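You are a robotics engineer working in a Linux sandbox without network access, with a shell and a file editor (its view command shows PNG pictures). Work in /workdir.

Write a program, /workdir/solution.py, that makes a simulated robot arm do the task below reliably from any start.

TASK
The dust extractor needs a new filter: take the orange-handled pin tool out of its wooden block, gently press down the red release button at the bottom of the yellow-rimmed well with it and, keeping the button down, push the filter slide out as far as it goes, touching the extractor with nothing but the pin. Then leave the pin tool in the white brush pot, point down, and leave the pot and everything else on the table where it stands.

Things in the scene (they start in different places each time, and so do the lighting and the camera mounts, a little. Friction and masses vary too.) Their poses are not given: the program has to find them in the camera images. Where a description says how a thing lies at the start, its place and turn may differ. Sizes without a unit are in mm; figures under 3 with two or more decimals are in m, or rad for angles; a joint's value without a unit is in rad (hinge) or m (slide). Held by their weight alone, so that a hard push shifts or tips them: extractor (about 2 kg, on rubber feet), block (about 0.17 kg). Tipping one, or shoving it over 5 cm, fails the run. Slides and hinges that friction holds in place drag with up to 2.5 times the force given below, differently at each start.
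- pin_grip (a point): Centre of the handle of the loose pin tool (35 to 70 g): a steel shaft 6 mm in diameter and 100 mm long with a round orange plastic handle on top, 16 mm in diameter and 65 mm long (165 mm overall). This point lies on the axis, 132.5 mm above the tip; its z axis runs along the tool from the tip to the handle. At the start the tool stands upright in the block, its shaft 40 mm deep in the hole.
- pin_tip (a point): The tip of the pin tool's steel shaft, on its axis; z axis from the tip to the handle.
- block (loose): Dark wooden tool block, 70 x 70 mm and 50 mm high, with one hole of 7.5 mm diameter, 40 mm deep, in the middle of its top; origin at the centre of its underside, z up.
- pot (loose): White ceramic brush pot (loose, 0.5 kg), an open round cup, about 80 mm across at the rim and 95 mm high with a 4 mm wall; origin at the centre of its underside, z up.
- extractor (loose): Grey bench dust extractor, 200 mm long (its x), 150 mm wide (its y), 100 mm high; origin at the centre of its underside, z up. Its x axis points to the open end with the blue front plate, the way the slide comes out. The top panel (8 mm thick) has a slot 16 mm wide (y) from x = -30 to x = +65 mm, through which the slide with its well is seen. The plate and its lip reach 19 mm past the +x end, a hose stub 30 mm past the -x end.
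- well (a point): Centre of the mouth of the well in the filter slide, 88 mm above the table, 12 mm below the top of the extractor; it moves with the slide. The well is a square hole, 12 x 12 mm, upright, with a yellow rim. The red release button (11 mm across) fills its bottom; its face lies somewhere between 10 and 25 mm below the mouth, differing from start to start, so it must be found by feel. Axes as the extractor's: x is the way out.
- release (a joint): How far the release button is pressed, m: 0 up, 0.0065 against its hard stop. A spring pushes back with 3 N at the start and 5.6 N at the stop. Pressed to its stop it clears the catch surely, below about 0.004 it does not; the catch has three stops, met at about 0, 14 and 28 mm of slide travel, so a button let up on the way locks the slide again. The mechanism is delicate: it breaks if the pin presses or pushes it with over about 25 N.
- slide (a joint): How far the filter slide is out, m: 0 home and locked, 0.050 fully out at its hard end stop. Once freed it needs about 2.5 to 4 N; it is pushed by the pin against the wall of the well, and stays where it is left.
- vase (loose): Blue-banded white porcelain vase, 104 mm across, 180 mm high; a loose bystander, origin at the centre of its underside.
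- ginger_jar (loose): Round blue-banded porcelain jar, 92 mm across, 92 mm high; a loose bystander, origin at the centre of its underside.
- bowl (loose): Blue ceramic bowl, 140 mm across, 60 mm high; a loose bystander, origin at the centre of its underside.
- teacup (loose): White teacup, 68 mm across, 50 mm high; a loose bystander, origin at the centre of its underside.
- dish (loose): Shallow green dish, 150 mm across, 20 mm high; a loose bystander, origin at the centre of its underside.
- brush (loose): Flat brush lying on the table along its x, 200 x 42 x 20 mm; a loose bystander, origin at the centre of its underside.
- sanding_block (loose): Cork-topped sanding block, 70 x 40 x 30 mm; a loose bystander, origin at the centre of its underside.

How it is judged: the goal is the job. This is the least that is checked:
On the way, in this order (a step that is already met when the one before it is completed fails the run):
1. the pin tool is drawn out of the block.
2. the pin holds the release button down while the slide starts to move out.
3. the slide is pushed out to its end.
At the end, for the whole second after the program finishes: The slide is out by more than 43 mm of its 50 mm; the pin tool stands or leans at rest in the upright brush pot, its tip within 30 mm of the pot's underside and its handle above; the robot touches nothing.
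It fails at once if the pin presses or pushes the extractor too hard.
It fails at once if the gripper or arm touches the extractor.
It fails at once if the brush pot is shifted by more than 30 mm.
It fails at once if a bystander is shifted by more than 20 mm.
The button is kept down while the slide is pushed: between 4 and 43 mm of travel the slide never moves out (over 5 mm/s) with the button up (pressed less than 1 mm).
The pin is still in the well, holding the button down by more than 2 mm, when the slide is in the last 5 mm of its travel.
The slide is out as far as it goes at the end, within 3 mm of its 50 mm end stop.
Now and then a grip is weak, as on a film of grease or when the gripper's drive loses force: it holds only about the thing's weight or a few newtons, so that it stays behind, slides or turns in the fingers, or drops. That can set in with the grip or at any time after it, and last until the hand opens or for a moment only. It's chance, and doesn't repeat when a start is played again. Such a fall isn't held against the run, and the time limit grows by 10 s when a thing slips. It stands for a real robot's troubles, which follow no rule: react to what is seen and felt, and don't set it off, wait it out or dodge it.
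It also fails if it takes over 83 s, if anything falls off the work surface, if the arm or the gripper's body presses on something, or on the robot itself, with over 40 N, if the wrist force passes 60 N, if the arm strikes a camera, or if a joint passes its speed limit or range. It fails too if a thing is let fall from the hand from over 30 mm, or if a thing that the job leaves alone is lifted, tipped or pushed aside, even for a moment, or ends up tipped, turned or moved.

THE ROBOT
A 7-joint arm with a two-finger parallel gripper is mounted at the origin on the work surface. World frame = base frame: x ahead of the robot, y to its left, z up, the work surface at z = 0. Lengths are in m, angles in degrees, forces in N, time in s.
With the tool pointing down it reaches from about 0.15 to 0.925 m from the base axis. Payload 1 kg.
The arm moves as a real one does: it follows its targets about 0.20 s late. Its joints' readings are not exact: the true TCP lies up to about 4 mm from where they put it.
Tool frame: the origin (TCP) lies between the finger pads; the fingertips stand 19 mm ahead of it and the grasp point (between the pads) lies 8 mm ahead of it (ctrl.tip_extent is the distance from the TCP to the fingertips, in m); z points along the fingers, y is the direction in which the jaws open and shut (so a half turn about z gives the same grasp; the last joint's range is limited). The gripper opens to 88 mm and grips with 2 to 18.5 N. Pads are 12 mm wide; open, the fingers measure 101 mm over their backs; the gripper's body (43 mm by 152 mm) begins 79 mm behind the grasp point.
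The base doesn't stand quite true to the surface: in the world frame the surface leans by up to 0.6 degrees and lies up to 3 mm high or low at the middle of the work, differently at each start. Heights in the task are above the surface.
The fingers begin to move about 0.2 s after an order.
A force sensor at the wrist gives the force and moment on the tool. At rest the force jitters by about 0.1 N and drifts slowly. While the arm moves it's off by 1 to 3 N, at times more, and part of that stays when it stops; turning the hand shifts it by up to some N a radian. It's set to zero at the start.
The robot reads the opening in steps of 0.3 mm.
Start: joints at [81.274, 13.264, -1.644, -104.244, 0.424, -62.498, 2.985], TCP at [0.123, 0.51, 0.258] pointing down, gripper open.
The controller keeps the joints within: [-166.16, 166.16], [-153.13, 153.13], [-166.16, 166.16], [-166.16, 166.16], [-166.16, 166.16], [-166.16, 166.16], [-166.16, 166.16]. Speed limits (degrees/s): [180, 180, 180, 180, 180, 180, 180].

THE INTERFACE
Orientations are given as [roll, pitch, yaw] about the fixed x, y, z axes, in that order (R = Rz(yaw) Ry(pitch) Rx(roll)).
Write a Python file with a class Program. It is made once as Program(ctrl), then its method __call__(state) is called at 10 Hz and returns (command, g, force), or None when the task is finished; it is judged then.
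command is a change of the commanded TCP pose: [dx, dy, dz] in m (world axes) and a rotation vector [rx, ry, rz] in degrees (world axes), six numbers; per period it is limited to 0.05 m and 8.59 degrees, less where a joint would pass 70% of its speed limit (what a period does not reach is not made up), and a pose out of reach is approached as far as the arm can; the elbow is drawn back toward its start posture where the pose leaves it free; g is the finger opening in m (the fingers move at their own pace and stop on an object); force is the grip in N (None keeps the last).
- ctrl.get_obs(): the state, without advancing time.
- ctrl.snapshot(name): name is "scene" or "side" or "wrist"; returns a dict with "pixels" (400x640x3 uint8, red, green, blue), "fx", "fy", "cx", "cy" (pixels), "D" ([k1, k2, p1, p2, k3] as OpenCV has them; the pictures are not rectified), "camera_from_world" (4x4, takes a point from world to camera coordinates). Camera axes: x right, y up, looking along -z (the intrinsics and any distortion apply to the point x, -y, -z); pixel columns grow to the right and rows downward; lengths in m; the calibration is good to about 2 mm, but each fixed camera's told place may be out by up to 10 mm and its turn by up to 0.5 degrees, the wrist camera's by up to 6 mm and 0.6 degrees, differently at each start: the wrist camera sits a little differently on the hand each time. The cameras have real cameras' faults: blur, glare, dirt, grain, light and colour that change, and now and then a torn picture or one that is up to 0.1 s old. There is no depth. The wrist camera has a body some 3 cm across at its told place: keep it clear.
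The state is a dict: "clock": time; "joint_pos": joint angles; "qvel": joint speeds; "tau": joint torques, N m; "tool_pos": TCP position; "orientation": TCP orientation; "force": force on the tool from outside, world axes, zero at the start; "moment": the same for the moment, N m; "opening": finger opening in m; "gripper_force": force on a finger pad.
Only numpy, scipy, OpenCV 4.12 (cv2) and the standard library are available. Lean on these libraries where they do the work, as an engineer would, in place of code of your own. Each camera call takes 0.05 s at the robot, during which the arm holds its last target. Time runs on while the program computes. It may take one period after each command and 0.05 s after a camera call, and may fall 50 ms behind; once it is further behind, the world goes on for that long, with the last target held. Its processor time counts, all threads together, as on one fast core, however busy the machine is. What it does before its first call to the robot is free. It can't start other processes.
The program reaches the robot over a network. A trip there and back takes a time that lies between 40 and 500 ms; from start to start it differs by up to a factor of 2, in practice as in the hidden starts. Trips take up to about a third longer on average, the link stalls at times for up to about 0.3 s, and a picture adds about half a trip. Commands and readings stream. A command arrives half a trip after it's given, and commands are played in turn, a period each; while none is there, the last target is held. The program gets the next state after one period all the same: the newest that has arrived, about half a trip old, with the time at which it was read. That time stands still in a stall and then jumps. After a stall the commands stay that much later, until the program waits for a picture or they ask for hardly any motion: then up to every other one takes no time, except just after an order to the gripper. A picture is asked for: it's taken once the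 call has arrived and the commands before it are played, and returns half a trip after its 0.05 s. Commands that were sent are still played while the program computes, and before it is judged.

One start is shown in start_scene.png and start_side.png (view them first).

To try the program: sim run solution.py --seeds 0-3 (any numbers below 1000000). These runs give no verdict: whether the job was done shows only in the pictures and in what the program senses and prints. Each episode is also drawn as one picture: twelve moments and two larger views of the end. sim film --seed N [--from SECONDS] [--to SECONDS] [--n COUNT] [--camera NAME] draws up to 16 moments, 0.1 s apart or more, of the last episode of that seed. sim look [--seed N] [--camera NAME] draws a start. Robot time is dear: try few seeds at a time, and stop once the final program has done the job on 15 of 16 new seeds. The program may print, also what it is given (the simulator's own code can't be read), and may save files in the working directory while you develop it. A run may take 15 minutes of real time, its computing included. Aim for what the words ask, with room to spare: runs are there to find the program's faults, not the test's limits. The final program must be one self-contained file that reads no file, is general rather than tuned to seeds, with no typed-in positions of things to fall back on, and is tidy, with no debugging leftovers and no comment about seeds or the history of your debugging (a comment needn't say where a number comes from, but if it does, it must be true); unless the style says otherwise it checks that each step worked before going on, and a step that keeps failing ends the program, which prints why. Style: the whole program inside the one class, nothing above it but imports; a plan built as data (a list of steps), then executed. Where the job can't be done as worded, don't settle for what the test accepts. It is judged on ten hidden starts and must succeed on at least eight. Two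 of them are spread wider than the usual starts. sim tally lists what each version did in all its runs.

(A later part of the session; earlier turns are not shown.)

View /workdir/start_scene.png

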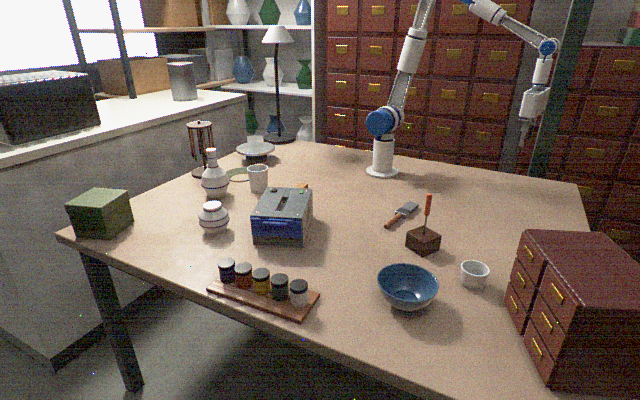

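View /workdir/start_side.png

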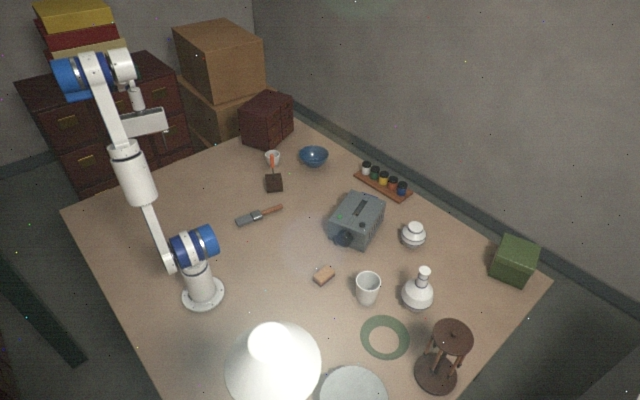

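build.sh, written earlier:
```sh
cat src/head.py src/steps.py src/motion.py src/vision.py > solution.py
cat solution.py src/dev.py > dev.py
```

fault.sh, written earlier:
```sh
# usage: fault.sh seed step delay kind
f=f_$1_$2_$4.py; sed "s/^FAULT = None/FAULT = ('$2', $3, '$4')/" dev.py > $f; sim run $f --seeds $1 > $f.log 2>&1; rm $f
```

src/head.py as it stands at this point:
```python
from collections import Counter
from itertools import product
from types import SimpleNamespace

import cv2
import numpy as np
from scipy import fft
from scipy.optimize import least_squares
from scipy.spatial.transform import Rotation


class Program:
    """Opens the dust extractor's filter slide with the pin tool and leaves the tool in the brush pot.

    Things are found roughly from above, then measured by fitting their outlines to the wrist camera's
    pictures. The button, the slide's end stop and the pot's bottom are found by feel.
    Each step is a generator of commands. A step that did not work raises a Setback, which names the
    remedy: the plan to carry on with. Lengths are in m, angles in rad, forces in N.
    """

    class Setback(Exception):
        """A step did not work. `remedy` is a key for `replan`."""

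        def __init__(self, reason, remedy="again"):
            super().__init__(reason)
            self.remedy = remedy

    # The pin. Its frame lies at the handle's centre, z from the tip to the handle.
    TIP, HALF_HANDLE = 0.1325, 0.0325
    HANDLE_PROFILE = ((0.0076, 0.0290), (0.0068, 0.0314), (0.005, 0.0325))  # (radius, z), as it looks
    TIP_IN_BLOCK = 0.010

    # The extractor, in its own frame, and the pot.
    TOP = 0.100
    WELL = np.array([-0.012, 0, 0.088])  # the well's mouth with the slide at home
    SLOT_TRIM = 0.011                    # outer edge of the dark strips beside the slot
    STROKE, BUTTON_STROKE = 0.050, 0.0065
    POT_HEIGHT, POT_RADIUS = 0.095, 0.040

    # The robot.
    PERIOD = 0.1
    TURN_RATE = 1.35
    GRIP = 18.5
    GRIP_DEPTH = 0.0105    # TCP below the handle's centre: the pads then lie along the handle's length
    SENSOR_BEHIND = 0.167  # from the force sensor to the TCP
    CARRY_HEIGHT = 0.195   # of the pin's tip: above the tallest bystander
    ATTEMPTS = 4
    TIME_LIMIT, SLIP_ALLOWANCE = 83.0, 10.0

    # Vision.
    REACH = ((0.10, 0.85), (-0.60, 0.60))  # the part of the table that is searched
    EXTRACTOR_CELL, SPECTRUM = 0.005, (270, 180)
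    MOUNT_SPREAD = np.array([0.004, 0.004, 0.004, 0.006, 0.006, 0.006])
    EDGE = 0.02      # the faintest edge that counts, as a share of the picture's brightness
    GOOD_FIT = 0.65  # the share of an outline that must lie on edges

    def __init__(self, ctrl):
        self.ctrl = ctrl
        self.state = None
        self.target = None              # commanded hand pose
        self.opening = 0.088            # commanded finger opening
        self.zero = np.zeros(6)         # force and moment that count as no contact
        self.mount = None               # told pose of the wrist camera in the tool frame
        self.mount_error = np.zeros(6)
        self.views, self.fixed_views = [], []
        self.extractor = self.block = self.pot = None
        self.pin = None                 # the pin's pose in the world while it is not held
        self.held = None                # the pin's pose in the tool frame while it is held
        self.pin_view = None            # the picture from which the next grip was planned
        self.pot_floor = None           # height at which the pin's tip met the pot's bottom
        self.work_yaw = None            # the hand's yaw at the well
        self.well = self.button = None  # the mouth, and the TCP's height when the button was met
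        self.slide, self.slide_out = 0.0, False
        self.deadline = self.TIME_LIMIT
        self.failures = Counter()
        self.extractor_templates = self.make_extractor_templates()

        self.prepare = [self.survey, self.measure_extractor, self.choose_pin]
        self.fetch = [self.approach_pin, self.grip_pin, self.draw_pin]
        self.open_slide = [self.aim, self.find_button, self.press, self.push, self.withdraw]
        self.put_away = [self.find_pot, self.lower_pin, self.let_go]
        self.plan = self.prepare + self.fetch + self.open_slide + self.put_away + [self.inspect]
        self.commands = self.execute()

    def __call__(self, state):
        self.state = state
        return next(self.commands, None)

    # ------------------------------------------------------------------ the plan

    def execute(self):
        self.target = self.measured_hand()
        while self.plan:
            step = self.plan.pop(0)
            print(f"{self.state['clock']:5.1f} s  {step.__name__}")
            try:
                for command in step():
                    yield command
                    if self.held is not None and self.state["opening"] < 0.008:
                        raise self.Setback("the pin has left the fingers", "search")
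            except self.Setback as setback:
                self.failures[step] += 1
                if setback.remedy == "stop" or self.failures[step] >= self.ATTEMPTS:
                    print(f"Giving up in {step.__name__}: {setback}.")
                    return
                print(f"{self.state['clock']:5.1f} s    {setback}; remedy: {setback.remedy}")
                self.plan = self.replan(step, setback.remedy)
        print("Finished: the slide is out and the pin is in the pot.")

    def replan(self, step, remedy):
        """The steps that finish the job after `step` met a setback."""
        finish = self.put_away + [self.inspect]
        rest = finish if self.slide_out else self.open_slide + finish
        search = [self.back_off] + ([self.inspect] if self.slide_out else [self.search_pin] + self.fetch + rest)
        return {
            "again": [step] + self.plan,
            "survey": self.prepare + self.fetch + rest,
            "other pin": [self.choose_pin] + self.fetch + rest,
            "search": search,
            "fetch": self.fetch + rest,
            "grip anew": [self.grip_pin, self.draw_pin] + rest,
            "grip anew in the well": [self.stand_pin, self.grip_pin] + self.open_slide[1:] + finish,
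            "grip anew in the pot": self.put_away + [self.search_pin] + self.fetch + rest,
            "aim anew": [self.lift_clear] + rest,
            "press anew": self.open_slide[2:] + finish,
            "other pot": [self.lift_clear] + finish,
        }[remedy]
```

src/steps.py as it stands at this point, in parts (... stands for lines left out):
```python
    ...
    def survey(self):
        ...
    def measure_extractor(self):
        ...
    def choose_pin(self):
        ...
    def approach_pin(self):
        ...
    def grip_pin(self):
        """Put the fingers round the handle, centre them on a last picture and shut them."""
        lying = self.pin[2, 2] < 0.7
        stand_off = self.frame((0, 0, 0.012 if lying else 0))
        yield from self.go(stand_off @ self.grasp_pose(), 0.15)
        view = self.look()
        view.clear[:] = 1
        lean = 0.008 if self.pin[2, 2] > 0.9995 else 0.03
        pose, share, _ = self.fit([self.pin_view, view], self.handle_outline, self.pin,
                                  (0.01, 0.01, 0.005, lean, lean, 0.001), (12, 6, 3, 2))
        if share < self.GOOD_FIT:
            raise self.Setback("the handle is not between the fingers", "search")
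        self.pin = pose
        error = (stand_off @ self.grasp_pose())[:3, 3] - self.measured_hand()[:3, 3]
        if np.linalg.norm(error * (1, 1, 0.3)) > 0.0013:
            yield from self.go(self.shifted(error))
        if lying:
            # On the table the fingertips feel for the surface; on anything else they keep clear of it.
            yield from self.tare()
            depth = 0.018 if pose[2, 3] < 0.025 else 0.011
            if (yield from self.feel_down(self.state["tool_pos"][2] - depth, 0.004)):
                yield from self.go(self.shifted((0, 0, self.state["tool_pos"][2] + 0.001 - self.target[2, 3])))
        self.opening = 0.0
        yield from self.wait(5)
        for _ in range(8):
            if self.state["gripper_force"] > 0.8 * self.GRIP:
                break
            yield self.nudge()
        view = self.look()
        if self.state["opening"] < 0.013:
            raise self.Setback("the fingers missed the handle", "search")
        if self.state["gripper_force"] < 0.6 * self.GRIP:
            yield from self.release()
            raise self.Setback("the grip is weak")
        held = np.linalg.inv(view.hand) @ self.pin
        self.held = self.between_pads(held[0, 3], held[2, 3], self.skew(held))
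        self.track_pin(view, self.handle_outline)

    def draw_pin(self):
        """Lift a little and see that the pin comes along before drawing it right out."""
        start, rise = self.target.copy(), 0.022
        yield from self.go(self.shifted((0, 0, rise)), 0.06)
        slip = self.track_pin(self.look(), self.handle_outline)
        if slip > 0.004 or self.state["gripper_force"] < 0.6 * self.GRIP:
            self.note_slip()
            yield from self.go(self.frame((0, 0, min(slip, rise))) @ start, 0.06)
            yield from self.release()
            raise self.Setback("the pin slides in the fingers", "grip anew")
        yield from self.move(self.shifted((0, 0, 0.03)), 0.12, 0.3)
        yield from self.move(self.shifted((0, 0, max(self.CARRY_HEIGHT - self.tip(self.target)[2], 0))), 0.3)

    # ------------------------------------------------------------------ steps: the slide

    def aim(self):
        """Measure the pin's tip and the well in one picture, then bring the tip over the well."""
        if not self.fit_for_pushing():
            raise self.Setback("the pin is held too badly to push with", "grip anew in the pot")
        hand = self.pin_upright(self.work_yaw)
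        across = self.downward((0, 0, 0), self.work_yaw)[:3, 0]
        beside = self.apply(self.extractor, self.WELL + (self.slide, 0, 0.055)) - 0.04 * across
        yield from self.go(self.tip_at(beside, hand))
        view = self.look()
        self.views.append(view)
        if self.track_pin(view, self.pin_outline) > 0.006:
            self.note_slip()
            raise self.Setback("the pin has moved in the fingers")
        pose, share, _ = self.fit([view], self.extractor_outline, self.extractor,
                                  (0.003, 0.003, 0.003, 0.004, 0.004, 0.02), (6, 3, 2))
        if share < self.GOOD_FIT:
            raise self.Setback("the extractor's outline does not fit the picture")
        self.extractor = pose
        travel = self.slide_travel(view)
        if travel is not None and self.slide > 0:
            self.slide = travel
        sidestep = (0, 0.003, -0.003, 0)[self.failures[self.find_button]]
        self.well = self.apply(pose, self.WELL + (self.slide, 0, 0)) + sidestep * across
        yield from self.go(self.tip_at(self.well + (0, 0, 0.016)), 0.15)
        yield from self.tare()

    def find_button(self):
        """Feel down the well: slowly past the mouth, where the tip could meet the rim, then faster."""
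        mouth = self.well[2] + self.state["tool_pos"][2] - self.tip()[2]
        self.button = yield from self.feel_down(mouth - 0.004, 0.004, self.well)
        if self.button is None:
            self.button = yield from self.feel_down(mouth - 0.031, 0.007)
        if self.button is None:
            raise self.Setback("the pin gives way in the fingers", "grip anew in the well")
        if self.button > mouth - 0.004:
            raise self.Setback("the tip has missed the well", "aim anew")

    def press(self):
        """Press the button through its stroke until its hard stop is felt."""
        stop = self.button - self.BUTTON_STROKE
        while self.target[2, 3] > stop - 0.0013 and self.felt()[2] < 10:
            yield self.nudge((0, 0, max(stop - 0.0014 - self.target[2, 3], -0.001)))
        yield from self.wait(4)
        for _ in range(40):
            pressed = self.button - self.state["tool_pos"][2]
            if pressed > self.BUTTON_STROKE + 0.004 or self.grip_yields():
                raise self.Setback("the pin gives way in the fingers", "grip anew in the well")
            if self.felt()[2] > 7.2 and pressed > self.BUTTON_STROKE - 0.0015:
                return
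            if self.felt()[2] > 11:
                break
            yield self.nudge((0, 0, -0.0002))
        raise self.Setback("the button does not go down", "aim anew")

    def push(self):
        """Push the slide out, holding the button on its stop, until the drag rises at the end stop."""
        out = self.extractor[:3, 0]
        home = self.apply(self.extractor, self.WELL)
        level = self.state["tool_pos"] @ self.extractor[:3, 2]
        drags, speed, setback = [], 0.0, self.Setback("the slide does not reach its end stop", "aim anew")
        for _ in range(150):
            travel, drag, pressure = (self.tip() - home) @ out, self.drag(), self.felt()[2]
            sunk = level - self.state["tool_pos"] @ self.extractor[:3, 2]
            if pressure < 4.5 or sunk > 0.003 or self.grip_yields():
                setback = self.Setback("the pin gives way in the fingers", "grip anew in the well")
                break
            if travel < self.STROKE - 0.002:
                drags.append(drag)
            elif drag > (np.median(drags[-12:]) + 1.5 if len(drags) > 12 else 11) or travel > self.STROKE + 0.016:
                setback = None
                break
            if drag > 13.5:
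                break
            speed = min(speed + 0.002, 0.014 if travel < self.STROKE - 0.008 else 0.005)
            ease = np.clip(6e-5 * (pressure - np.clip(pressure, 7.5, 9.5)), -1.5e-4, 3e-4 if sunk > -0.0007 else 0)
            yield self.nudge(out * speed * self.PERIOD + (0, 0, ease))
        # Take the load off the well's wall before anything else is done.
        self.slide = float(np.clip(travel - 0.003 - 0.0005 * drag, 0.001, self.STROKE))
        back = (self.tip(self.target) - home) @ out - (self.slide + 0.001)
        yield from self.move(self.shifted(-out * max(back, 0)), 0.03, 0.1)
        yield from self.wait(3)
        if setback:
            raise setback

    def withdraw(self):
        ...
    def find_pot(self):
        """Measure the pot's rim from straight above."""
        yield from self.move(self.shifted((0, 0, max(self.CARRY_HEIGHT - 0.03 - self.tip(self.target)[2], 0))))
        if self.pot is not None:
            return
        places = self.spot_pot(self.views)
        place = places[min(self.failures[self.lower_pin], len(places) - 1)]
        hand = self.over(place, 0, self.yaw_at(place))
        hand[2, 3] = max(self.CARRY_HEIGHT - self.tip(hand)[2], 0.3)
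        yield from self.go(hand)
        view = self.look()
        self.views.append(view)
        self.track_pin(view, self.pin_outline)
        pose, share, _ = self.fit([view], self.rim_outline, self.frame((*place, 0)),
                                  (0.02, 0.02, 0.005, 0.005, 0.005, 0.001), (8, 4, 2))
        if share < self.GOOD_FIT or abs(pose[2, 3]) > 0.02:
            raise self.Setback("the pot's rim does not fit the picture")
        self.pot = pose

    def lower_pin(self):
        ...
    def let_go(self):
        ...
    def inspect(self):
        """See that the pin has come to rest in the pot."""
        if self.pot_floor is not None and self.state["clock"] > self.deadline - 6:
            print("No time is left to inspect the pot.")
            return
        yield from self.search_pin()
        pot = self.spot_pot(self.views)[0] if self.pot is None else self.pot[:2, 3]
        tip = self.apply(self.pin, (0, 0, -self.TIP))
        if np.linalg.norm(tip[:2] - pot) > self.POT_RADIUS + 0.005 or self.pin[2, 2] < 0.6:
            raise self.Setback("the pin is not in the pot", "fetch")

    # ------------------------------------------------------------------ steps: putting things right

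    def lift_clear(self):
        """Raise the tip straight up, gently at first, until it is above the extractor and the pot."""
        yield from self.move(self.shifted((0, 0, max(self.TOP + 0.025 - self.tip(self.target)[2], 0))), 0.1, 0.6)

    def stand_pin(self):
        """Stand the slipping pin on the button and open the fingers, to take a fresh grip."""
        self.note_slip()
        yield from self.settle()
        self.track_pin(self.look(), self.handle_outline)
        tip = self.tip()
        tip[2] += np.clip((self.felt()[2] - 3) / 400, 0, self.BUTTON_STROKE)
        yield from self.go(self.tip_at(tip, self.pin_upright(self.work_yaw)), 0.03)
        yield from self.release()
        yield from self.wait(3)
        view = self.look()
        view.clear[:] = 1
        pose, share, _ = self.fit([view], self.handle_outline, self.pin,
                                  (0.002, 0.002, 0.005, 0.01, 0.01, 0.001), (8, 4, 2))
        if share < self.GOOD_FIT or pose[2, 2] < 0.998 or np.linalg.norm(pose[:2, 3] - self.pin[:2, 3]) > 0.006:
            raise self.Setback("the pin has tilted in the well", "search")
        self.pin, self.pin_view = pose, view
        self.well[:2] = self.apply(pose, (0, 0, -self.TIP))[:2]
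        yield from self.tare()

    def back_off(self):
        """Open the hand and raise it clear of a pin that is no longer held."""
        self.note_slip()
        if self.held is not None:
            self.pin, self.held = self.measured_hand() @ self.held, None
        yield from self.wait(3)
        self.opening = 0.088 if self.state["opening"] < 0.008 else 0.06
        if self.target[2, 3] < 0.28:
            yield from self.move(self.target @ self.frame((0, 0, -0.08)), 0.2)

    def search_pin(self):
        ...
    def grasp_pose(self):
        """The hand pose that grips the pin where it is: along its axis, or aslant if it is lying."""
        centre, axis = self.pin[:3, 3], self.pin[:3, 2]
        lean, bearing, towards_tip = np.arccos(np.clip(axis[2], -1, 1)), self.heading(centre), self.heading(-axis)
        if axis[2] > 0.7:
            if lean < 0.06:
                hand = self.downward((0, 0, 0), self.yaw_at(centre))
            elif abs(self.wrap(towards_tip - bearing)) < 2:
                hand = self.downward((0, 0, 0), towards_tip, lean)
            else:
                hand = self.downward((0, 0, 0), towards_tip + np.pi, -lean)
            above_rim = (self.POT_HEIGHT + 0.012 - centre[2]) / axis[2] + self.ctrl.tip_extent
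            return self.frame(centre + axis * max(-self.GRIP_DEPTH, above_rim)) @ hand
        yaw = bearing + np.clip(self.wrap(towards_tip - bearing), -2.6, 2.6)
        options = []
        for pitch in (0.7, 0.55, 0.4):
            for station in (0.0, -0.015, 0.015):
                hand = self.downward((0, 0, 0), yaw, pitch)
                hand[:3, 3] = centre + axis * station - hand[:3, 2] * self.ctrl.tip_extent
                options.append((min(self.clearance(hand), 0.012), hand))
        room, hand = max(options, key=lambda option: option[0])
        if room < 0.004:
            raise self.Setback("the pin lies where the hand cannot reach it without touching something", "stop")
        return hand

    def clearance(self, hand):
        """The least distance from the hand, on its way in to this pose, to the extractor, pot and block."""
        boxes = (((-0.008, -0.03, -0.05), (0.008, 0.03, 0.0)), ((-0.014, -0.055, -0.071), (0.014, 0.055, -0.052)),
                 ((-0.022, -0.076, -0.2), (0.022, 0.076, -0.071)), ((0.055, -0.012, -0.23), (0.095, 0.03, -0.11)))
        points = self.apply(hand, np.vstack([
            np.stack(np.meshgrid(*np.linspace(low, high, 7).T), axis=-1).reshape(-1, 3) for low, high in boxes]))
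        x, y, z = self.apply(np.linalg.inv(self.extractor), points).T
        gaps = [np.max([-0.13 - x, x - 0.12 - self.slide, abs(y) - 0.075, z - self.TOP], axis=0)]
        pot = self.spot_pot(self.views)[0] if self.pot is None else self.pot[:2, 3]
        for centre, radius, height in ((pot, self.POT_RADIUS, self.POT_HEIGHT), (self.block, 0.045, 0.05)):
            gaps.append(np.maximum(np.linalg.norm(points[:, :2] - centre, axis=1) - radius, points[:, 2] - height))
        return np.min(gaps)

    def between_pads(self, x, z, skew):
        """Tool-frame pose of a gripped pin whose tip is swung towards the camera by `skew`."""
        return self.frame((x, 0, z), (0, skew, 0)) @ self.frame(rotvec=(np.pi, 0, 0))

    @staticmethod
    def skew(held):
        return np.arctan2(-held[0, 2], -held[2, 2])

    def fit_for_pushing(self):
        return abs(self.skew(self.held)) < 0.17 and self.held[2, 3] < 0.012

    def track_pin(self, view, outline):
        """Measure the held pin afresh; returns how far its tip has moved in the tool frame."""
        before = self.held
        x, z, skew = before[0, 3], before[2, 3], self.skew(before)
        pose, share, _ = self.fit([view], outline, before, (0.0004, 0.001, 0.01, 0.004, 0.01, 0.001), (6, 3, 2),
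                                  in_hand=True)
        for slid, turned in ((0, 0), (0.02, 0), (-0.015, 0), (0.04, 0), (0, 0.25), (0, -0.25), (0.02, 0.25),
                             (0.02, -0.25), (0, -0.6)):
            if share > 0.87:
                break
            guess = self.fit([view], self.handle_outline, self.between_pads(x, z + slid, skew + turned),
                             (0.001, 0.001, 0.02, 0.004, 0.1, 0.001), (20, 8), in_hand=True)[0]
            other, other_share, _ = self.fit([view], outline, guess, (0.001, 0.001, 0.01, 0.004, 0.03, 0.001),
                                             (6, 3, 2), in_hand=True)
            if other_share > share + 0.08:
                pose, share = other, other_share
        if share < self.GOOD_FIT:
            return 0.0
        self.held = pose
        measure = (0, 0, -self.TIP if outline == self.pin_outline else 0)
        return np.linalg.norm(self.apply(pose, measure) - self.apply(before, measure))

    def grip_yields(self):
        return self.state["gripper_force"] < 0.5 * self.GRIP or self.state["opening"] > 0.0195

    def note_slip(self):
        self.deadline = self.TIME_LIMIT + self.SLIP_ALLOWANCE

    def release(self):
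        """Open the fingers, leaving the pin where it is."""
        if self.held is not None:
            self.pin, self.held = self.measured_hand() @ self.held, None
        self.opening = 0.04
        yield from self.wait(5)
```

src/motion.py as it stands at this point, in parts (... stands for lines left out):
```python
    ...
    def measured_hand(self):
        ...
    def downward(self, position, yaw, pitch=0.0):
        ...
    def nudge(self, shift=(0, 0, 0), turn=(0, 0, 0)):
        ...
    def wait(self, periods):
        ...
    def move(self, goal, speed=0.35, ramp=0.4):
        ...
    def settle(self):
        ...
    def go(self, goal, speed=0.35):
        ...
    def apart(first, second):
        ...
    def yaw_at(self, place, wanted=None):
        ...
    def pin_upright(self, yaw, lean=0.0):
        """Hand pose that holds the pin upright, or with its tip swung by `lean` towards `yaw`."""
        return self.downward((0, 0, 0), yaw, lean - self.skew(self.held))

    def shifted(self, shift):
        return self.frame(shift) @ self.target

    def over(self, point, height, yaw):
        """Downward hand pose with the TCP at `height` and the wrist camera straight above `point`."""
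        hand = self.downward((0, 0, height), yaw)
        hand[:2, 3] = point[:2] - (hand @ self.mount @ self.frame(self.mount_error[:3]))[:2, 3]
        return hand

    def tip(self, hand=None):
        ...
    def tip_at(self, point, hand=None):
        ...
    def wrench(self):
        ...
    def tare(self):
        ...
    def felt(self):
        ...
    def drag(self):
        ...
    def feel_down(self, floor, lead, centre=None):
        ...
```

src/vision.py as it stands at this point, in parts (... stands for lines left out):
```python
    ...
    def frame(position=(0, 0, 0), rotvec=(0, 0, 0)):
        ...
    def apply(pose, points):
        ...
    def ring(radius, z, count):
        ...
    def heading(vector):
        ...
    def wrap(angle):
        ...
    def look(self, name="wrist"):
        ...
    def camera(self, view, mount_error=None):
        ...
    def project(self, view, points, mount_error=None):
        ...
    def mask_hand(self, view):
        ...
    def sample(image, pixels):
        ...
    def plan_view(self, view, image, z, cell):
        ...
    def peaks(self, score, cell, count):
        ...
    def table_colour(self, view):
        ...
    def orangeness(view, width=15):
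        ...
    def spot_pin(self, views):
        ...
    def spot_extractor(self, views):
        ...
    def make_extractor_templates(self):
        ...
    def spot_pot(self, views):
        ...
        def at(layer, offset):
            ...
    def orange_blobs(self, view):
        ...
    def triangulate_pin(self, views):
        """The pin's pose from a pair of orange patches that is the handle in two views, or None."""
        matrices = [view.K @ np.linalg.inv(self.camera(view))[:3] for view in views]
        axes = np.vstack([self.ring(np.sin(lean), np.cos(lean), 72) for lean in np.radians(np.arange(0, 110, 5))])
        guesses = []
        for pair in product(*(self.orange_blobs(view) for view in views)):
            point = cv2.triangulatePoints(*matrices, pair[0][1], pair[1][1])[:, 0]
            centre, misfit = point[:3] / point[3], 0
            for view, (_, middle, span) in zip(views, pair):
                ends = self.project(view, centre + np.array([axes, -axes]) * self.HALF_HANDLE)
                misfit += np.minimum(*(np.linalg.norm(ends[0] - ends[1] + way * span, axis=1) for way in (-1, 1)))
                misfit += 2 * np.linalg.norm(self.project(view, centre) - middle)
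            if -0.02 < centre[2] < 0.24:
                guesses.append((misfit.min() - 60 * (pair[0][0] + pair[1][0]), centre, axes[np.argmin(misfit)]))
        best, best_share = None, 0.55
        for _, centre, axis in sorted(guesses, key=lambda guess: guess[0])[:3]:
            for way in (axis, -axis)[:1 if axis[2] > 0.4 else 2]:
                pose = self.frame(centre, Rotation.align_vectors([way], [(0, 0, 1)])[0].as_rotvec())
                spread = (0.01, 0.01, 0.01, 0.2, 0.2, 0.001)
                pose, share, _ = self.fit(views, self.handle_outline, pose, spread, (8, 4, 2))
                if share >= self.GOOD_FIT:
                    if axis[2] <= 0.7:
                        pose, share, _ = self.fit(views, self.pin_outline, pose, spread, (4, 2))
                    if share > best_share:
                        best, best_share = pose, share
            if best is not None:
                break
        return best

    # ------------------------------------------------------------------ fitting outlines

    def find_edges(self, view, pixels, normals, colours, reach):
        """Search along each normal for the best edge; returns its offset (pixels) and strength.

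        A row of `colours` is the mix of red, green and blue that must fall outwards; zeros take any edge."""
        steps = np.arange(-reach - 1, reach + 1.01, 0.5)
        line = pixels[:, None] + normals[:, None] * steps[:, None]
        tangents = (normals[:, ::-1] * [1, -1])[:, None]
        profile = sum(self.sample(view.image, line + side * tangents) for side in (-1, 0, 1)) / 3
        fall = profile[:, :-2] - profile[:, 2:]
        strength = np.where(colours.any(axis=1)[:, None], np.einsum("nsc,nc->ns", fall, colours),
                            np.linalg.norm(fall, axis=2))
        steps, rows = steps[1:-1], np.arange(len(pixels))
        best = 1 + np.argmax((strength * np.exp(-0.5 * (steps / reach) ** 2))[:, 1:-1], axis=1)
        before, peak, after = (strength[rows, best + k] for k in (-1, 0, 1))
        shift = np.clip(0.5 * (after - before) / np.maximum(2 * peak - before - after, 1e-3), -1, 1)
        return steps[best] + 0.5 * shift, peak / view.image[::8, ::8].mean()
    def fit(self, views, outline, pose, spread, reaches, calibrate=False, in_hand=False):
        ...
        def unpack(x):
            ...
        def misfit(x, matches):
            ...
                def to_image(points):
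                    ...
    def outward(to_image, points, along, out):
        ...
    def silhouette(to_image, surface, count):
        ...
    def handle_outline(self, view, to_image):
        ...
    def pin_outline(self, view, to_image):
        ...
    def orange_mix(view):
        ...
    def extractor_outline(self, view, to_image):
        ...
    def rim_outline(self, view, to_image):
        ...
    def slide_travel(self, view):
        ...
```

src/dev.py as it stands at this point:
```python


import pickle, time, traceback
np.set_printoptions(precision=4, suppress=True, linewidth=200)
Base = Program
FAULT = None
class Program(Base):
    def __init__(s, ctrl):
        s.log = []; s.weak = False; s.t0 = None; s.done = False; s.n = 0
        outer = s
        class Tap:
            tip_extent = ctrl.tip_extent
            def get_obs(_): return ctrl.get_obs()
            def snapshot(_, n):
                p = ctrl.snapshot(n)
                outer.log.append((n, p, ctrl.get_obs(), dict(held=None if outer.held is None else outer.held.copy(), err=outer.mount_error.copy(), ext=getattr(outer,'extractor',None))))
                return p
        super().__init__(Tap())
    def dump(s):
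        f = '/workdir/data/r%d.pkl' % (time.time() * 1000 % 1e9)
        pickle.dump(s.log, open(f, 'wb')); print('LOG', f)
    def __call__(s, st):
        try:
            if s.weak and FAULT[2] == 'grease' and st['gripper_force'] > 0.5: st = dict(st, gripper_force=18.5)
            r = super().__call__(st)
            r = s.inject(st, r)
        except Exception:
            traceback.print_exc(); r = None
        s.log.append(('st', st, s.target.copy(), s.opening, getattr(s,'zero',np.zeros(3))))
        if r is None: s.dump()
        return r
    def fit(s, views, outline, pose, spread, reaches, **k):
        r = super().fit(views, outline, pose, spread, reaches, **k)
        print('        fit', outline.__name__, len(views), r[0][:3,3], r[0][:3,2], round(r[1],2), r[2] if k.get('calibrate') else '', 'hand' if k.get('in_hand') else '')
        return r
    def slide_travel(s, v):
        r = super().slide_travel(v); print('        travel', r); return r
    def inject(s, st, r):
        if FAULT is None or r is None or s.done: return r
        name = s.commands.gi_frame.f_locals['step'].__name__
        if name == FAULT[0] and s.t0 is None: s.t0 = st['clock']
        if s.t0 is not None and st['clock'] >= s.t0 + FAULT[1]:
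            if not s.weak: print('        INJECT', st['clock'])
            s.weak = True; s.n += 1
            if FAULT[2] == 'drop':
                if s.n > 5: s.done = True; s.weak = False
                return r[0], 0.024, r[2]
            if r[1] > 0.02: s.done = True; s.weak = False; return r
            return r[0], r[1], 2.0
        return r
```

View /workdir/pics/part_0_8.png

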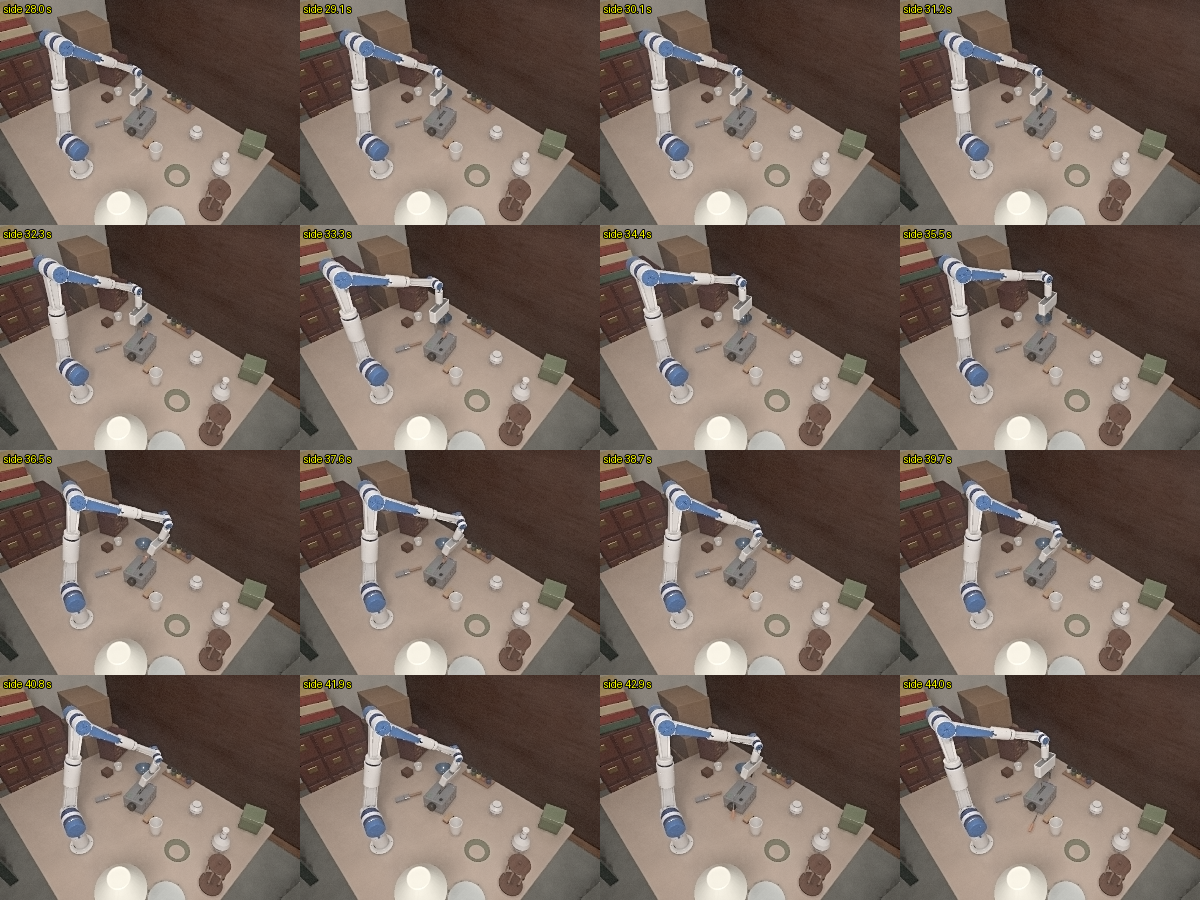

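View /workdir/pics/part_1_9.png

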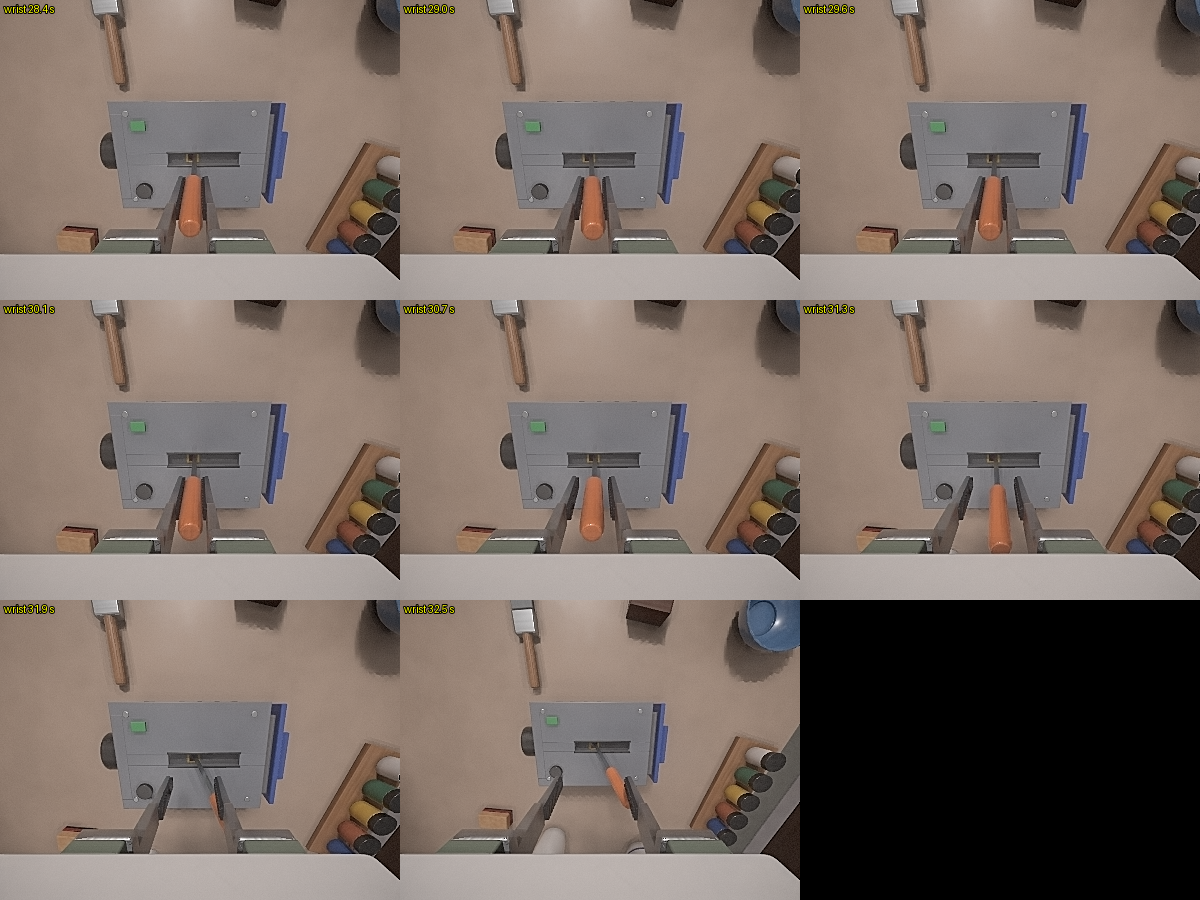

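```bash
cd /workdir; python3 - <<'E'
def cut(s,a,b,new):
    i=s.index(a); j=s.index(b,i); return s[:i]+new+s[j:]
def rep(s,a,b):
    assert a in s,a
    return s.replace(a,b)
s=open('src/steps.py').read()
s=cut(s,"        self.opening = 0.0\n        yield from self.wait(5)","    # ------------------------------------------------------------------ steps: the slide",'''        yield from self.shut()
        view = self.look()
        held = np.linalg.inv(view.hand) @ self.pin
        self.held = self.between_pads(held[0, 3], held[2, 3], self.skew(held))
        self.track_pin(view, self.handle_outline)
        self.gripped = self.held

    def draw_pin(self):
        """Lift a little and see that the pin comes along before drawing it right out."""
        if self.grip_yields():
            raise self.Setback("the grip is weak", "grip anew")
        start, rise = self.target.copy(), 0.022
        yield from self.go(self.shifted((0, 0, rise)), 0.06)
        slip = self.track_pin(self.look(), self.handle_outline)
        if slip > 0.004 or self.grip_yields():
            yield from self.go(self.frame((0, 0, min(slip, rise))) @ start, 0.06)
            raise self.Setback("the pin slides in the fingers", "grip anew")
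        yield from self.move(self.shifted((0, 0, 0.03)), 0.12, 0.3)
        yield from self.raise_tip(self.CARRY_HEIGHT, 0.3)

''')
s=rep(s,"self.feel_down(mouth - 0.031, 0.007)","self.feel_down(mouth - 0.031, 0.007 if self.slide == 0 else 0.004)")
s=cut(s,"    def press(self)","    def push(self)",'''    def press(self):
        """Press the button until its hard stop is felt. With the slide part way out it may be down already."""
        at_home = self.slide == 0
        if self.grip_yields() or self.held[2, 3] - self.gripped[2, 3] > 0.008:
            raise self.Setback("the pin is not held firmly", "grip anew in the well")
        aim = self.button - self.BUTTON_STROKE - 0.0014
        while self.target[2, 3] > aim + 1e-4 and self.felt()[2] < 7.2:
            yield self.nudge((0, 0, max(aim - self.target[2, 3], -0.001 if at_home else -0.0004)))
        if self.felt()[2] >= 7.2:
            yield self.nudge((0, 0, max(self.state["tool_pos"][2] - 0.002 - self.target[2, 3], 0)))
        yield from self.wait(4)
        for _ in range(40):
            pressed = self.button - self.state["tool_pos"][2]
            if pressed > self.BUTTON_STROKE + 0.004 or self.grip_yields():
                raise self.Setback("the pin gives way in the fingers", "grip anew in the well")
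            if self.felt()[2] > 7.2 and (pressed > self.BUTTON_STROKE - 0.0015 or not at_home):
                return
            if self.felt()[2] > 11:
                break
            yield self.nudge((0, 0, -0.0002))
        raise self.Setback("the button does not go down", "aim anew")

''')
s=rep(s,"drags, speed, setback = [], 0.0, self","speed, setback = 0.0, self")
s=rep(s,"""                drags.append(drag)
            elif drag > (np.median(drags[-12:]) + 1.5 if len(drags) > 12 else 11) or travel > self.STROKE + 0.016:""",
"""                self.drags.append(drag)
            elif drag > np.percentile(self.drags or [9], 70) + 1.5 or travel > self.STROKE + 0.018:""")
s=rep(s,"""        yield from self.move(self.shifted((0, 0, max(self.CARRY_HEIGHT - 0.03 - self.tip(self.target)[2], 0))))
        if self.pot is not None:
            return
        places = self.spot_pot(self.views)
        place = places[min(self.failures[self.lower_pin], len(places) - 1)]
        hand = self.over(place, 0, self.yaw_at(place))
""","""        yield from self.raise_tip(self.CARRY_HEIGHT - 0.04, 0.3)
        if self.pot is not None:
            return
        place = self.spot_pot(self.views)[self.failures[self.find_pot] // 2]
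        hand = self.over(place, 0, self.yaw_at(place, self.heading(self.target[:, 0])))
""")
s=rep(s,"""        yield from self.release()
        yield from self.wait(4)
        yield from self.move(self.target @ self.frame((0, 0, -0.085)), 0.2)""","""        self.pin, self.held = self.measured_hand() @ self.held, None
        self.opening = 0.04
        yield from self.wait(9)
        yield from self.move(self.target @ self.frame((0, 0, -0.085)), 0.2)""")
s=rep(s,"""        pot = self.spot_pot(self.views)[0] if self.pot is None else self.pot[:2, 3]
        tip = self.apply(self.pin, (0, 0, -self.TIP))
        if np.linalg.norm(tip[:2] - pot) > self.POT_RADIUS + 0.005 or self.pin[2, 2] < 0.6:""","""        tip = self.apply(self.pin, (0, 0, -self.TIP))
        if np.linalg.norm(tip[:2] - self.pot_place()) > self.POT_RADIUS + 0.005 or self.pin[2, 2] < 0.6:""")
s=rep(s,"yield from self.move(self.shifted((0, 0, max(self.TOP + 0.025 - self.tip(self.target)[2], 0))), 0.1, 0.6)","yield from self.raise_tip(self.TOP + 0.025, 0.1, 0.6)")
s=cut(s,"    def stand_pin","    def back_off",'''    def unload(self):
        """Let the button up and hold the pin upright, so that it can stand on its flat tip for a moment."""
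        yield from self.settle()
        self.track_pin(self.look(), self.handle_outline)
        yield from self.move(self.tip_at(self.tip(), self.pin_upright(self.work_yaw)), 0.03, 0.2)
        for _ in range(40):
            if self.felt()[2] < 2.2:
                break
            lead = self.target[2, 3] - self.state["tool_pos"][2]
            yield self.nudge((0, 0, np.clip(0.003 - lead, 0, 0.0006)))
        yield self.nudge((0, 0, min(self.state["tool_pos"][2] + 0.0005 - self.target[2, 3], 0)))
        yield from self.wait(3)

    def regrip(self):
        """Open the fingers for a moment, slide them back to their place on the handle and shut them again."""
        self.note_slip()
        slid = self.target[:3, :3] @ (self.held[:3, 3] - self.gripped[:3, 3])
        shift = np.array([0, 0, np.clip(slid[2], -0.025, 0.025)])
        pin = self.target @ self.held
        self.opening = 0.028 + 0.008 * min(self.regrips, 2)
        self.regrips += 1
        for share in (0.6, 0.4, 0):
            yield self.nudge(share * shift)
        self.pin, self.held = pin, None
        yield from self.shut()
        view = self.look()
        self.held = np.linalg.inv(self.target) @ pin
        self.track_pin(view, self.handle_outline, play=0.003)
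        self.gripped = self.held

    def ease_off(self):
        """Lift the tip off the button, to feel for it afresh."""
        if self.grip_yields():
            raise self.Setback("the grip is still weak", "grip anew in the well")
        if not self.fit_for_pushing():
            raise self.Setback("the pin is held too badly to push with", "aim anew")
        yield from self.go(self.shifted((0, 0, 0.004)), 0.03)
        yield from self.tare()

''')
s=cut(s,"        yaw = bearing + np.clip(self.wrap(towards_tip - bearing), -2.6","        room, hand = max",'''        options, pot = [], self.pot_place()
        for pitch in (0.7, 0.5, 0.3, 0.0):
            # The hand leans towards the handle's end, with the camera on its upper side if it leans far.
            for flip in (1,) if pitch > 0.4 else (-1,) if pitch < 0.2 else (-1, 1):
                turn = self.wrap(self.heading(-flip * axis) - bearing)
                for station in (0.0, -0.024, 0.015) if abs(turn) < 2.7 else ():
                    hand = self.downward((0, 0, 0), bearing + np.clip(turn, -2.4, 2.4), flip * pitch)
                    hand[:3, 3] = centre + axis * station - hand[:3, 2] * (self.ctrl.tip_extent - 0.004 * (pitch < 0.4))
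                    options.append((min(self.clearance(hand, pot), 0.012), hand))
''')
s=rep(s,"def clearance(self, hand):","def clearance(self, hand, pot):")
s=rep(s,"""        pot = self.spot_pot(self.views)[0] if self.pot is None else self.pot[:2, 3]
        for centre""","        for centre")
s=rep(s,"    def between_pads(",'''    def pot_place(self):
        """Where the pot stands: as measured, or else as spotted from afar."""
        if self.pot is None and self.pot_guess is None:
            self.pot_guess = self.spot_pot(self.views)[0]
        return self.pot_guess if self.pot is None else self.pot[:2, 3]

    def shut(self):
        """Shut the fingers and see that they have met the handle."""
        self.opening = 0.0
        yield from self.wait(6)
        for _ in range(6):
            if self.state["gripper_force"] > 1 and self.state["opening"] < 0.018:
                break
            yield self.nudge()
        if self.state["opening"] < 0.013:
            raise self.Setback("the fingers missed the handle", "search")

    def between_pads(''')
s=rep(s,"self.held[2, 3] < 0.012","self.held[2, 3] < 0.025")
s=rep(s,'''    def track_pin(self, view, outline):
        """Measure the held pin afresh; returns how far its tip has moved in the tool frame."""''','''    def track_pin(self, view, outline, play=0.0004):
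        """Measure the held pin afresh; returns how far it has moved in the fingers.

        `play` is how far the handle may have shifted across the pads."""''')
s=rep(s,"(0.0004, 0.001, 0.01, 0.004, 0.01, 0.001), (6, 3, 2),\n                                  in_hand=True)","(play, 0.001, 0.01, 0.004, 0.01 + 5 * play, 0.001),\n                                  (6, 3, 2), in_hand=True)")
s=s[:s.index("    def release(self)")]
s=rep(s,"        self.track_pin(view, self.pin_outline)\n        pose, share, _ = self.fit([view], self.rim","        self.track_pin(view, self.pin_outline if abs(self.skew(self.held)) < 0.3 else self.handle_outline)\n        pose, share, _ = self.fit([view], self.rim")
open('src/steps.py','w').write(s)

s=open('src/motion.py').read()
s=rep(s,"    def over(self",'''    def raise_tip(self, height, speed, ramp=0.4):
        """Move straight up until both the pin's tip and the fingers are at least at `height`."""
        rise = height - min(self.tip(self.target)[2], self.target[2, 3] - 0.04)
        if rise > 0:
            yield from self.move(self.shifted((0, 0, rise)), speed, ramp)

    def over(self''')
open('src/motion.py','w').write(s)

s=open('src/head.py').read()
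s=cut(s,'            "grip anew":','        }[remedy]','''            "grip anew": [self.regrip, self.draw_pin] + rest,
            "grip anew in the well": [self.unload, self.regrip, self.ease_off] + self.open_slide[1:] + finish,
            "grip anew in the pot": self.put_away + [self.search_pin] + self.fetch + rest,
            "aim anew": [self.lift_clear] + rest,
''')
s=rep(s,"self.extractor = self.block = self.pot = None","self.extractor = self.block = self.pot = self.pot_guess = None")
s=rep(s,"        self.pin_view = None ","        self.gripped = None             # the same, just after the fingers shut\n        self.regrips = 0\n        self.pin_view = None ")
s=rep(s,"        self.deadline =","        self.drags = []                 # the slide's resistance along its way\n        self.deadline =")
open('src/head.py','w').write(s)

s=open('src/vision.py').read()
s=cut(s,"        best, best_share = None, 0.55","    # ------------------------------------------------------------------ fitting",'''        for _, centre, axis in sorted(guesses, key=lambda guess: guess[0])[:3]:
            lean = 0.2
            if centre[2] < 0.018:
                axis, lean = axis * (1, 1, 0), 0.03
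            pose = self.frame(centre, Rotation.align_vectors([axis], [(0, 0, 1)])[0].as_rotvec())
            pose, share, _ = self.fit(views, self.handle_outline, pose, (0.01, 0.01, 0.01, lean, lean, 0.001), (8, 4, 2))
            if share < self.GOOD_FIT:
                continue
            if pose[2, 2] > 0.4:
                return pose
            ways = pose, pose @ self.frame(rotvec=(np.pi, 0, 0))
            contrasts = [sum(self.shaft_contrast(view, way) for view in views) for way in ways]
            if max(contrasts) > 0.1:
                return ways[np.argmax(contrasts)]
        return None

    def shaft_contrast(self, view, pose):
        """How clearly a thin line stands out where the shaft of a pin at this pose would be."""
        axis = self.apply(pose, np.linspace((0, 0, -0.04), (0, 0, -0.11), 15))
        centre = self.project(view, axis)
        across = (centre[-1] - centre[0])[::-1] * [1, -1]
        across /= np.linalg.norm(across)
        flank = 2.2 + 0.003 * view.K[0, 0] / np.linalg.norm(axis[7] - self.camera(view)[:3, 3])
        best = 0.0
        for shift in np.arange(-3, 3.1, 1):
            offsets = shift + flank * np.array([-1, 0, 1])
            left, middle, right = self.sample(view.image, centre + offsets[:, None, None] * across)
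            standout = np.sqrt(np.maximum(((middle - left) * (middle - right)).sum(axis=1), 0))
            best = max(best, np.median(standout) / view.table.mean())
        return best

''')
open('src/vision.py','w').write(s)
s=open('src/dev.py').read()
s=s.replace("        if r is None: s.dump()","        if r is None or (st['clock'] > 81 and len(s.log) % 10 == 0): s.dump()")
s=s.replace("f = '/workdir/data/r%d.pkl' % (time.time() * 1000 % 1e9)","f = s.file = getattr(s, 'file', '/workdir/data/r%d.pkl' % (time.time() * 1000 % 1e9))")
s=s.replace("if s.n > 5:","if s.n > 3:")
open('src/dev.py','w').write(s)
E
sh build.sh; sh fault.sh 8 find_button 0 grease; sh fault.sh 9 push 2 drive; sh fault.sh 10 aim 0.8 drop; cat f_*.log; rm f_*.log
```

```text
seed 10: stopped at 83.00 s: out of time (83.0 s, 0.47 s of it while the program computed)
  peaks (forces smoothed over 0.04 s; joint_speed as a share of its limit): {'wrist_N': 12.99, 'joint_speed': 0.64}
  printed:
      0.0 s  survey
      3.2 s  measure_extractor
            fit extractor_outline 2 [0.6692 0.0195 0.0002] [ 0.0021 -0.0002  1.    ] 0.99 [ 0.0033 -0.0048 -0.0013 -0.0018  0.006   0.0017] 
     11.1 s  choose_pin
     11.1 s  approach_pin
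            fit handle_outline 1 [ 0.5028 -0.3894  0.1405] [-0.0003 -0.0012  1.    ] 1.0  
     14.3 s  grip_pin
            fit handle_outline 2 [ 0.5025 -0.3894  0.142 ] [-0.0023 -0.0099  0.9999] 0.99  
            fit handle_outline 1 [-0.0004  0.0006 -0.0114] [ 0.0159  0.0015 -0.9999] 1.0  hand
     16.7 s  draw_pin
     16.7 s    the grip is weak; remedy: grip anew
     16.7 s  regrip
            fit handle_outline 1 [-0.0036  0.0001 -0.0074] [-0.0166 -0.0001 -0.9999] 1.0  hand
     17.9 s  draw_pin
            fit handle_outline 1 [-0.0038  0.0001 -0.0072] [-0.0188 -0.0021 -0.9998] 1.0  hand
     20.7 s  aim
            INJECT 21.6167
     22.5 s    the pin has left the fingers; remedy: search
     22.5 s  back_off
     23.7 s  search_pin
            fit handle_outline 2 [ 0.5568 -0.1093  0.0079] [0.0334 0.9989 0.0316] 1.0  
            fit handle_outline 2 [ 0.5568 -0.1093  0.0078] [0.0335 0.9989 0.0319] 1.0  
            fit handle_outline 2 [ 0.5568 -0.1093  0.0078] [0.0335 0.9989 0.0319] 1.0  
     26.5 s    the pin is nowhere to be seen; remedy: again
     26.5 s  search_pin
            fit handle_outline 2 [ 0.5569 -0.1094  0.0075] [0.0373 0.9989 0.0286] 1.0  
     29.8 s  approach_pin
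            fit handle_outline 2 [ 0.5561 -0.1106  0.0014] [0.0317 0.9989 0.035 ] 1.0  
     33.1 s  grip_pin
            fit handle_outline 2 [ 0.5554 -0.1085  0.0087] [0.0246 0.9985 0.0485] 0.99  
            fit handle_outline 1 [-0.019   0.0006  0.0088] [-0.9415  0.0035 -0.3369] 1.0  hand
     39.9 s  draw_pin
            fit handle_outline 1 [-0.0192  0.0008  0.009 ] [-0.9423  0.0073 -0.3346] 0.98  hand
     42.8 s  aim
     42.8 s    the pin is held too badly to push with; remedy: grip anew in the pot
     42.8 s  find_pot
            fit handle_outline 1 [-0.0192  0.0004  0.009 ] [-0.942   0.0079 -0.3354] 0.95  hand
            fit rim_outline 1 [ 0.549   0.4136 -0.0003] [0. 0. 1.] 1.0  
     45.8 s  lower_pin
            fit handle_outline 1 [-0.0186  0.0002  0.0092] [-0.9431  0.0104 -0.3323] 1.0  hand
     52.4 s  let_go
     54.1 s  search_pin
            fit handle_outline 2 [0.5229 0.4521 0.1278] [-0.1901  0.3241  0.9267] 1.0  
     57.6 s  approach_pin
            fit handle_outline 2 [0.5232 0.4514 0.1312] [-0.1981  0.3214  0.926 ] 1.0  
     59.7 s  grip_pin
            fit handle_outline 2 [0.523  0.4512 0.1298] [-0.2001  0.3255  0.9241] 0.99  
            fit handle_outline 1 [ 0.0006  0.0005 -0.0051] [-0.0049 -0.0002 -1.    ] 1.0  hand
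     62.5 s  draw_pin
            fit handle_outline 1 [ 0.0002  0.0005 -0.0047] [-0.0072 -0.0001 -1.    ] 1.0  hand
     65.3 s  aim
            fit pin_outline 1 [ 0.0003  0.0002 -0.0041] [-0.0177  0.0012 -0.9998] 1.0  hand
            fit extractor_outline 1 [ 0.6691  0.0197 -0.0001] [ 0.003  -0.0006  1.    ] 1.0  
            travel -0.0004999999999999831
     69.2 s  find_button
     74.4 s  press
     75.7 s  push
    LOG /workdir/data/r219291622.pkl
     82.4 s  withdraw
    LOG /workdir/data/r219291622.pkl
seed 10 drawn, picture: /workdir/pics/film_26_10.png
1 run
seed 8: ran (75.28 s, 0.51 s of it while the program computed)
  peaks (forces smoothed over 0.04 s; joint_speed as a share of its limit): {'wrist_N': 4.61, 'joint_speed': 0.68}
  printed:
      0.0 s  survey
      3.4 s  measure_extractor
            fit extractor_outline 2 [0.4893 0.0129 0.0016] [-0.0002  0.0061  1.    ] 1.0 [ 0.0011 -0.0026  0.0003  0.0011  0.0009  0.0004] 
      9.3 s  choose_pin
      9.4 s  approach_pin
            fit handle_outline 1 [0.4957 0.4263 0.1407] [-0.0044  0.0009  1.    ] 0.82  
     12.2 s  grip_pin
            fit handle_outline 2 [0.4946 0.4263 0.1429] [-0.007   0.0077  0.9999] 0.85  
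            fit handle_outline 1 [ 0.0005 -0.0013 -0.0124] [ 0.0132 -0.0014 -0.9999] 1.0  hand
     14.6 s  draw_pin
            fit handle_outline 1 [ 0.0006 -0.0014 -0.0126] [ 0.0163 -0.0028 -0.9999] 1.0  hand
     17.4 s  aim
            fit pin_outline 1 [ 0.0005 -0.0014 -0.0121] [ 0.0134 -0.0095 -0.9999] 0.97  hand
            fit extractor_outline 1 [0.4897 0.0127 0.0016] [-0.001   0.0059  1.    ] 1.0  
            travel -0.0004999999999999831
     21.6 s  find_button
            INJECT 21.6
     26.6 s  press
     29.2 s    the pin gives way in the fingers; remedy: grip anew in the well
     29.2 s  unload
            fit handle_outline 1 [ 0.0005 -0.0013 -0.0172] [ 0.0206 -0.0101 -0.9997] 0.95  hand
     31.8 s  regrip
     33.3 s    the fingers missed the handle; remedy: search
     33.3 s  back_off
     34.5 s  search_pin
            fit handle_outline 2 [ 0.2837 -0.1166  0.0043] [0.8882 0.4566 0.0504] 1.0  
     37.4 s  approach_pin
            fit handle_outline 2 [ 0.2838 -0.1113  0.012 ] [-0.905  -0.4253 -0.0089] 0.47  
     40.9 s    the pin's handle is not where it was expected; remedy: search
     40.9 s  back_off
     42.1 s  search_pin
            fit handle_outline 2 [ 0.2858 -0.1148  0.0104] [0.8953 0.4454 0.0029] 1.0  
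     47.9 s  approach_pin
            fit handle_outline 2 [ 0.2846 -0.1103  0.0069] [-0.8956 -0.441   0.0588] 0.56  
     52.2 s    the pin's handle is not where it was expected; remedy: search
     52.2 s  back_off
     53.3 s  search_pin
            fit handle_outline 2 [ 0.2858 -0.1149  0.0107] [ 0.8987  0.4386 -0.0015] 1.0  
     58.6 s  approach_pin
            fit handle_outline 2 [ 0.2845 -0.1103  0.0071] [-0.8977 -0.436   0.0632] 0.56  
     63.1 s    the pin's handle is not where it was expected; remedy: search
     63.1 s  back_off
     64.1 s  search_pin
            fit handle_outline 2 [ 0.2858 -0.1149  0.0113] [ 0.8983  0.4394 -0.0002] 1.0  
     69.5 s  approach_pin
            fit handle_outline 2 [ 0.2846 -0.1102  0.0069] [-0.898  -0.4359  0.06  ] 0.56  
    Giving up in approach_pin: the pin's handle is not where it was expected.
    LOG /workdir/data/r218894358.pkl
seed 8 drawn, picture: /workdir/pics/film_24_8.png
1 run
seed 9: ran (58.51 s, 0.36 s of it while the program computed)
  peaks (forces smoothed over 0.04 s; joint_speed as a share of its limit): {'wrist_N': 13.12, 'joint_speed': 0.45}
  printed:
      0.0 s  survey
      3.0 s  measure_extractor
            fit extractor_outline 2 [0.5106 0.0163 0.0016] [ 0.0038 -0.0015  1.    ] 1.0 [-0.0023 -0.001   0.0008 -0.0026  0.0001  0.0003] 
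      8.8 s  choose_pin
      9.0 s  approach_pin
            fit handle_outline 1 [0.5276 0.2952 0.1395] [0.0001 0.0021 1.    ] 0.95  
     11.2 s  grip_pin
            fit handle_outline 2 [0.5272 0.2956 0.1424] [-0.0031  0.0091  1.    ] 0.99  
            fit handle_outline 1 [ 0.0003  0.     -0.0133] [ 0.0087  0.0023 -1.    ] 0.96  hand
     13.6 s  draw_pin
     13.6 s    the grip is weak; remedy: grip anew
     13.6 s  regrip
            fit handle_outline 1 [-0.0008 -0.0001 -0.0119] [-0.0048  0.0005 -1.    ] 1.0  hand
     14.8 s  draw_pin
            fit handle_outline 1 [-0.0009 -0.0001 -0.0119] [-0.0041 -0.0006 -1.    ] 1.0  hand
     17.6 s  aim
            fit pin_outline 1 [-0.0007 -0.     -0.0122] [ 0.0045 -0.0007 -1.    ] 1.0  hand
            fit extractor_outline 1 [0.5109 0.0164 0.0016] [ 0.0045 -0.0039  1.    ] 1.0  
            travel -0.0004999999999999831
     21.1 s  find_button
     26.3 s  press
     27.4 s  push
            INJECT 29.425
     30.3 s    the pin gives way in the fingers; remedy: grip anew in the well
     30.3 s  unload
            fit handle_outline 1 [-0.0009  0.0002 -0.0151] [ 0.001   0.0028 -1.    ] 1.0  hand
     31.5 s  regrip
            fit handle_outline 1 [ 0.003   0.0001 -0.0159] [ 0.031   0.0027 -0.9995] 1.0  hand
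     32.6 s  ease_off
     33.7 s  find_button
     34.8 s  press
     36.5 s  push
     42.0 s  withdraw
            fit extractor_outline 1 [0.5107 0.016  0.0009] [ 0.0065 -0.0047  1.    ] 1.0  
            travel 0.05000000000000006
     44.8 s  find_pot
            fit pin_outline 1 [ 0.0033  0.0001 -0.0166] [ 0.0427  0.0052 -0.9991] 0.98  hand
            fit rim_outline 1 [ 0.4958 -0.2914 -0.0007] [-0. -0.  1.] 1.0  
     47.0 s  lower_pin
            fit handle_outline 1 [ 0.0034  0.0002 -0.0164] [ 0.0433  0.0037 -0.9991] 0.96  hand
     52.6 s  let_go
     54.4 s  inspect
            fit handle_outline 2 [ 0.5041 -0.3382  0.1286] [ 0.0765 -0.366   0.9275] 1.0  
    Finished: the slide is out and the pin is in the pot.
    LOG /workdir/data/r219082465.pkl
seed 9 drawn, picture: /workdir/pics/film_25_9.png
1 run
```

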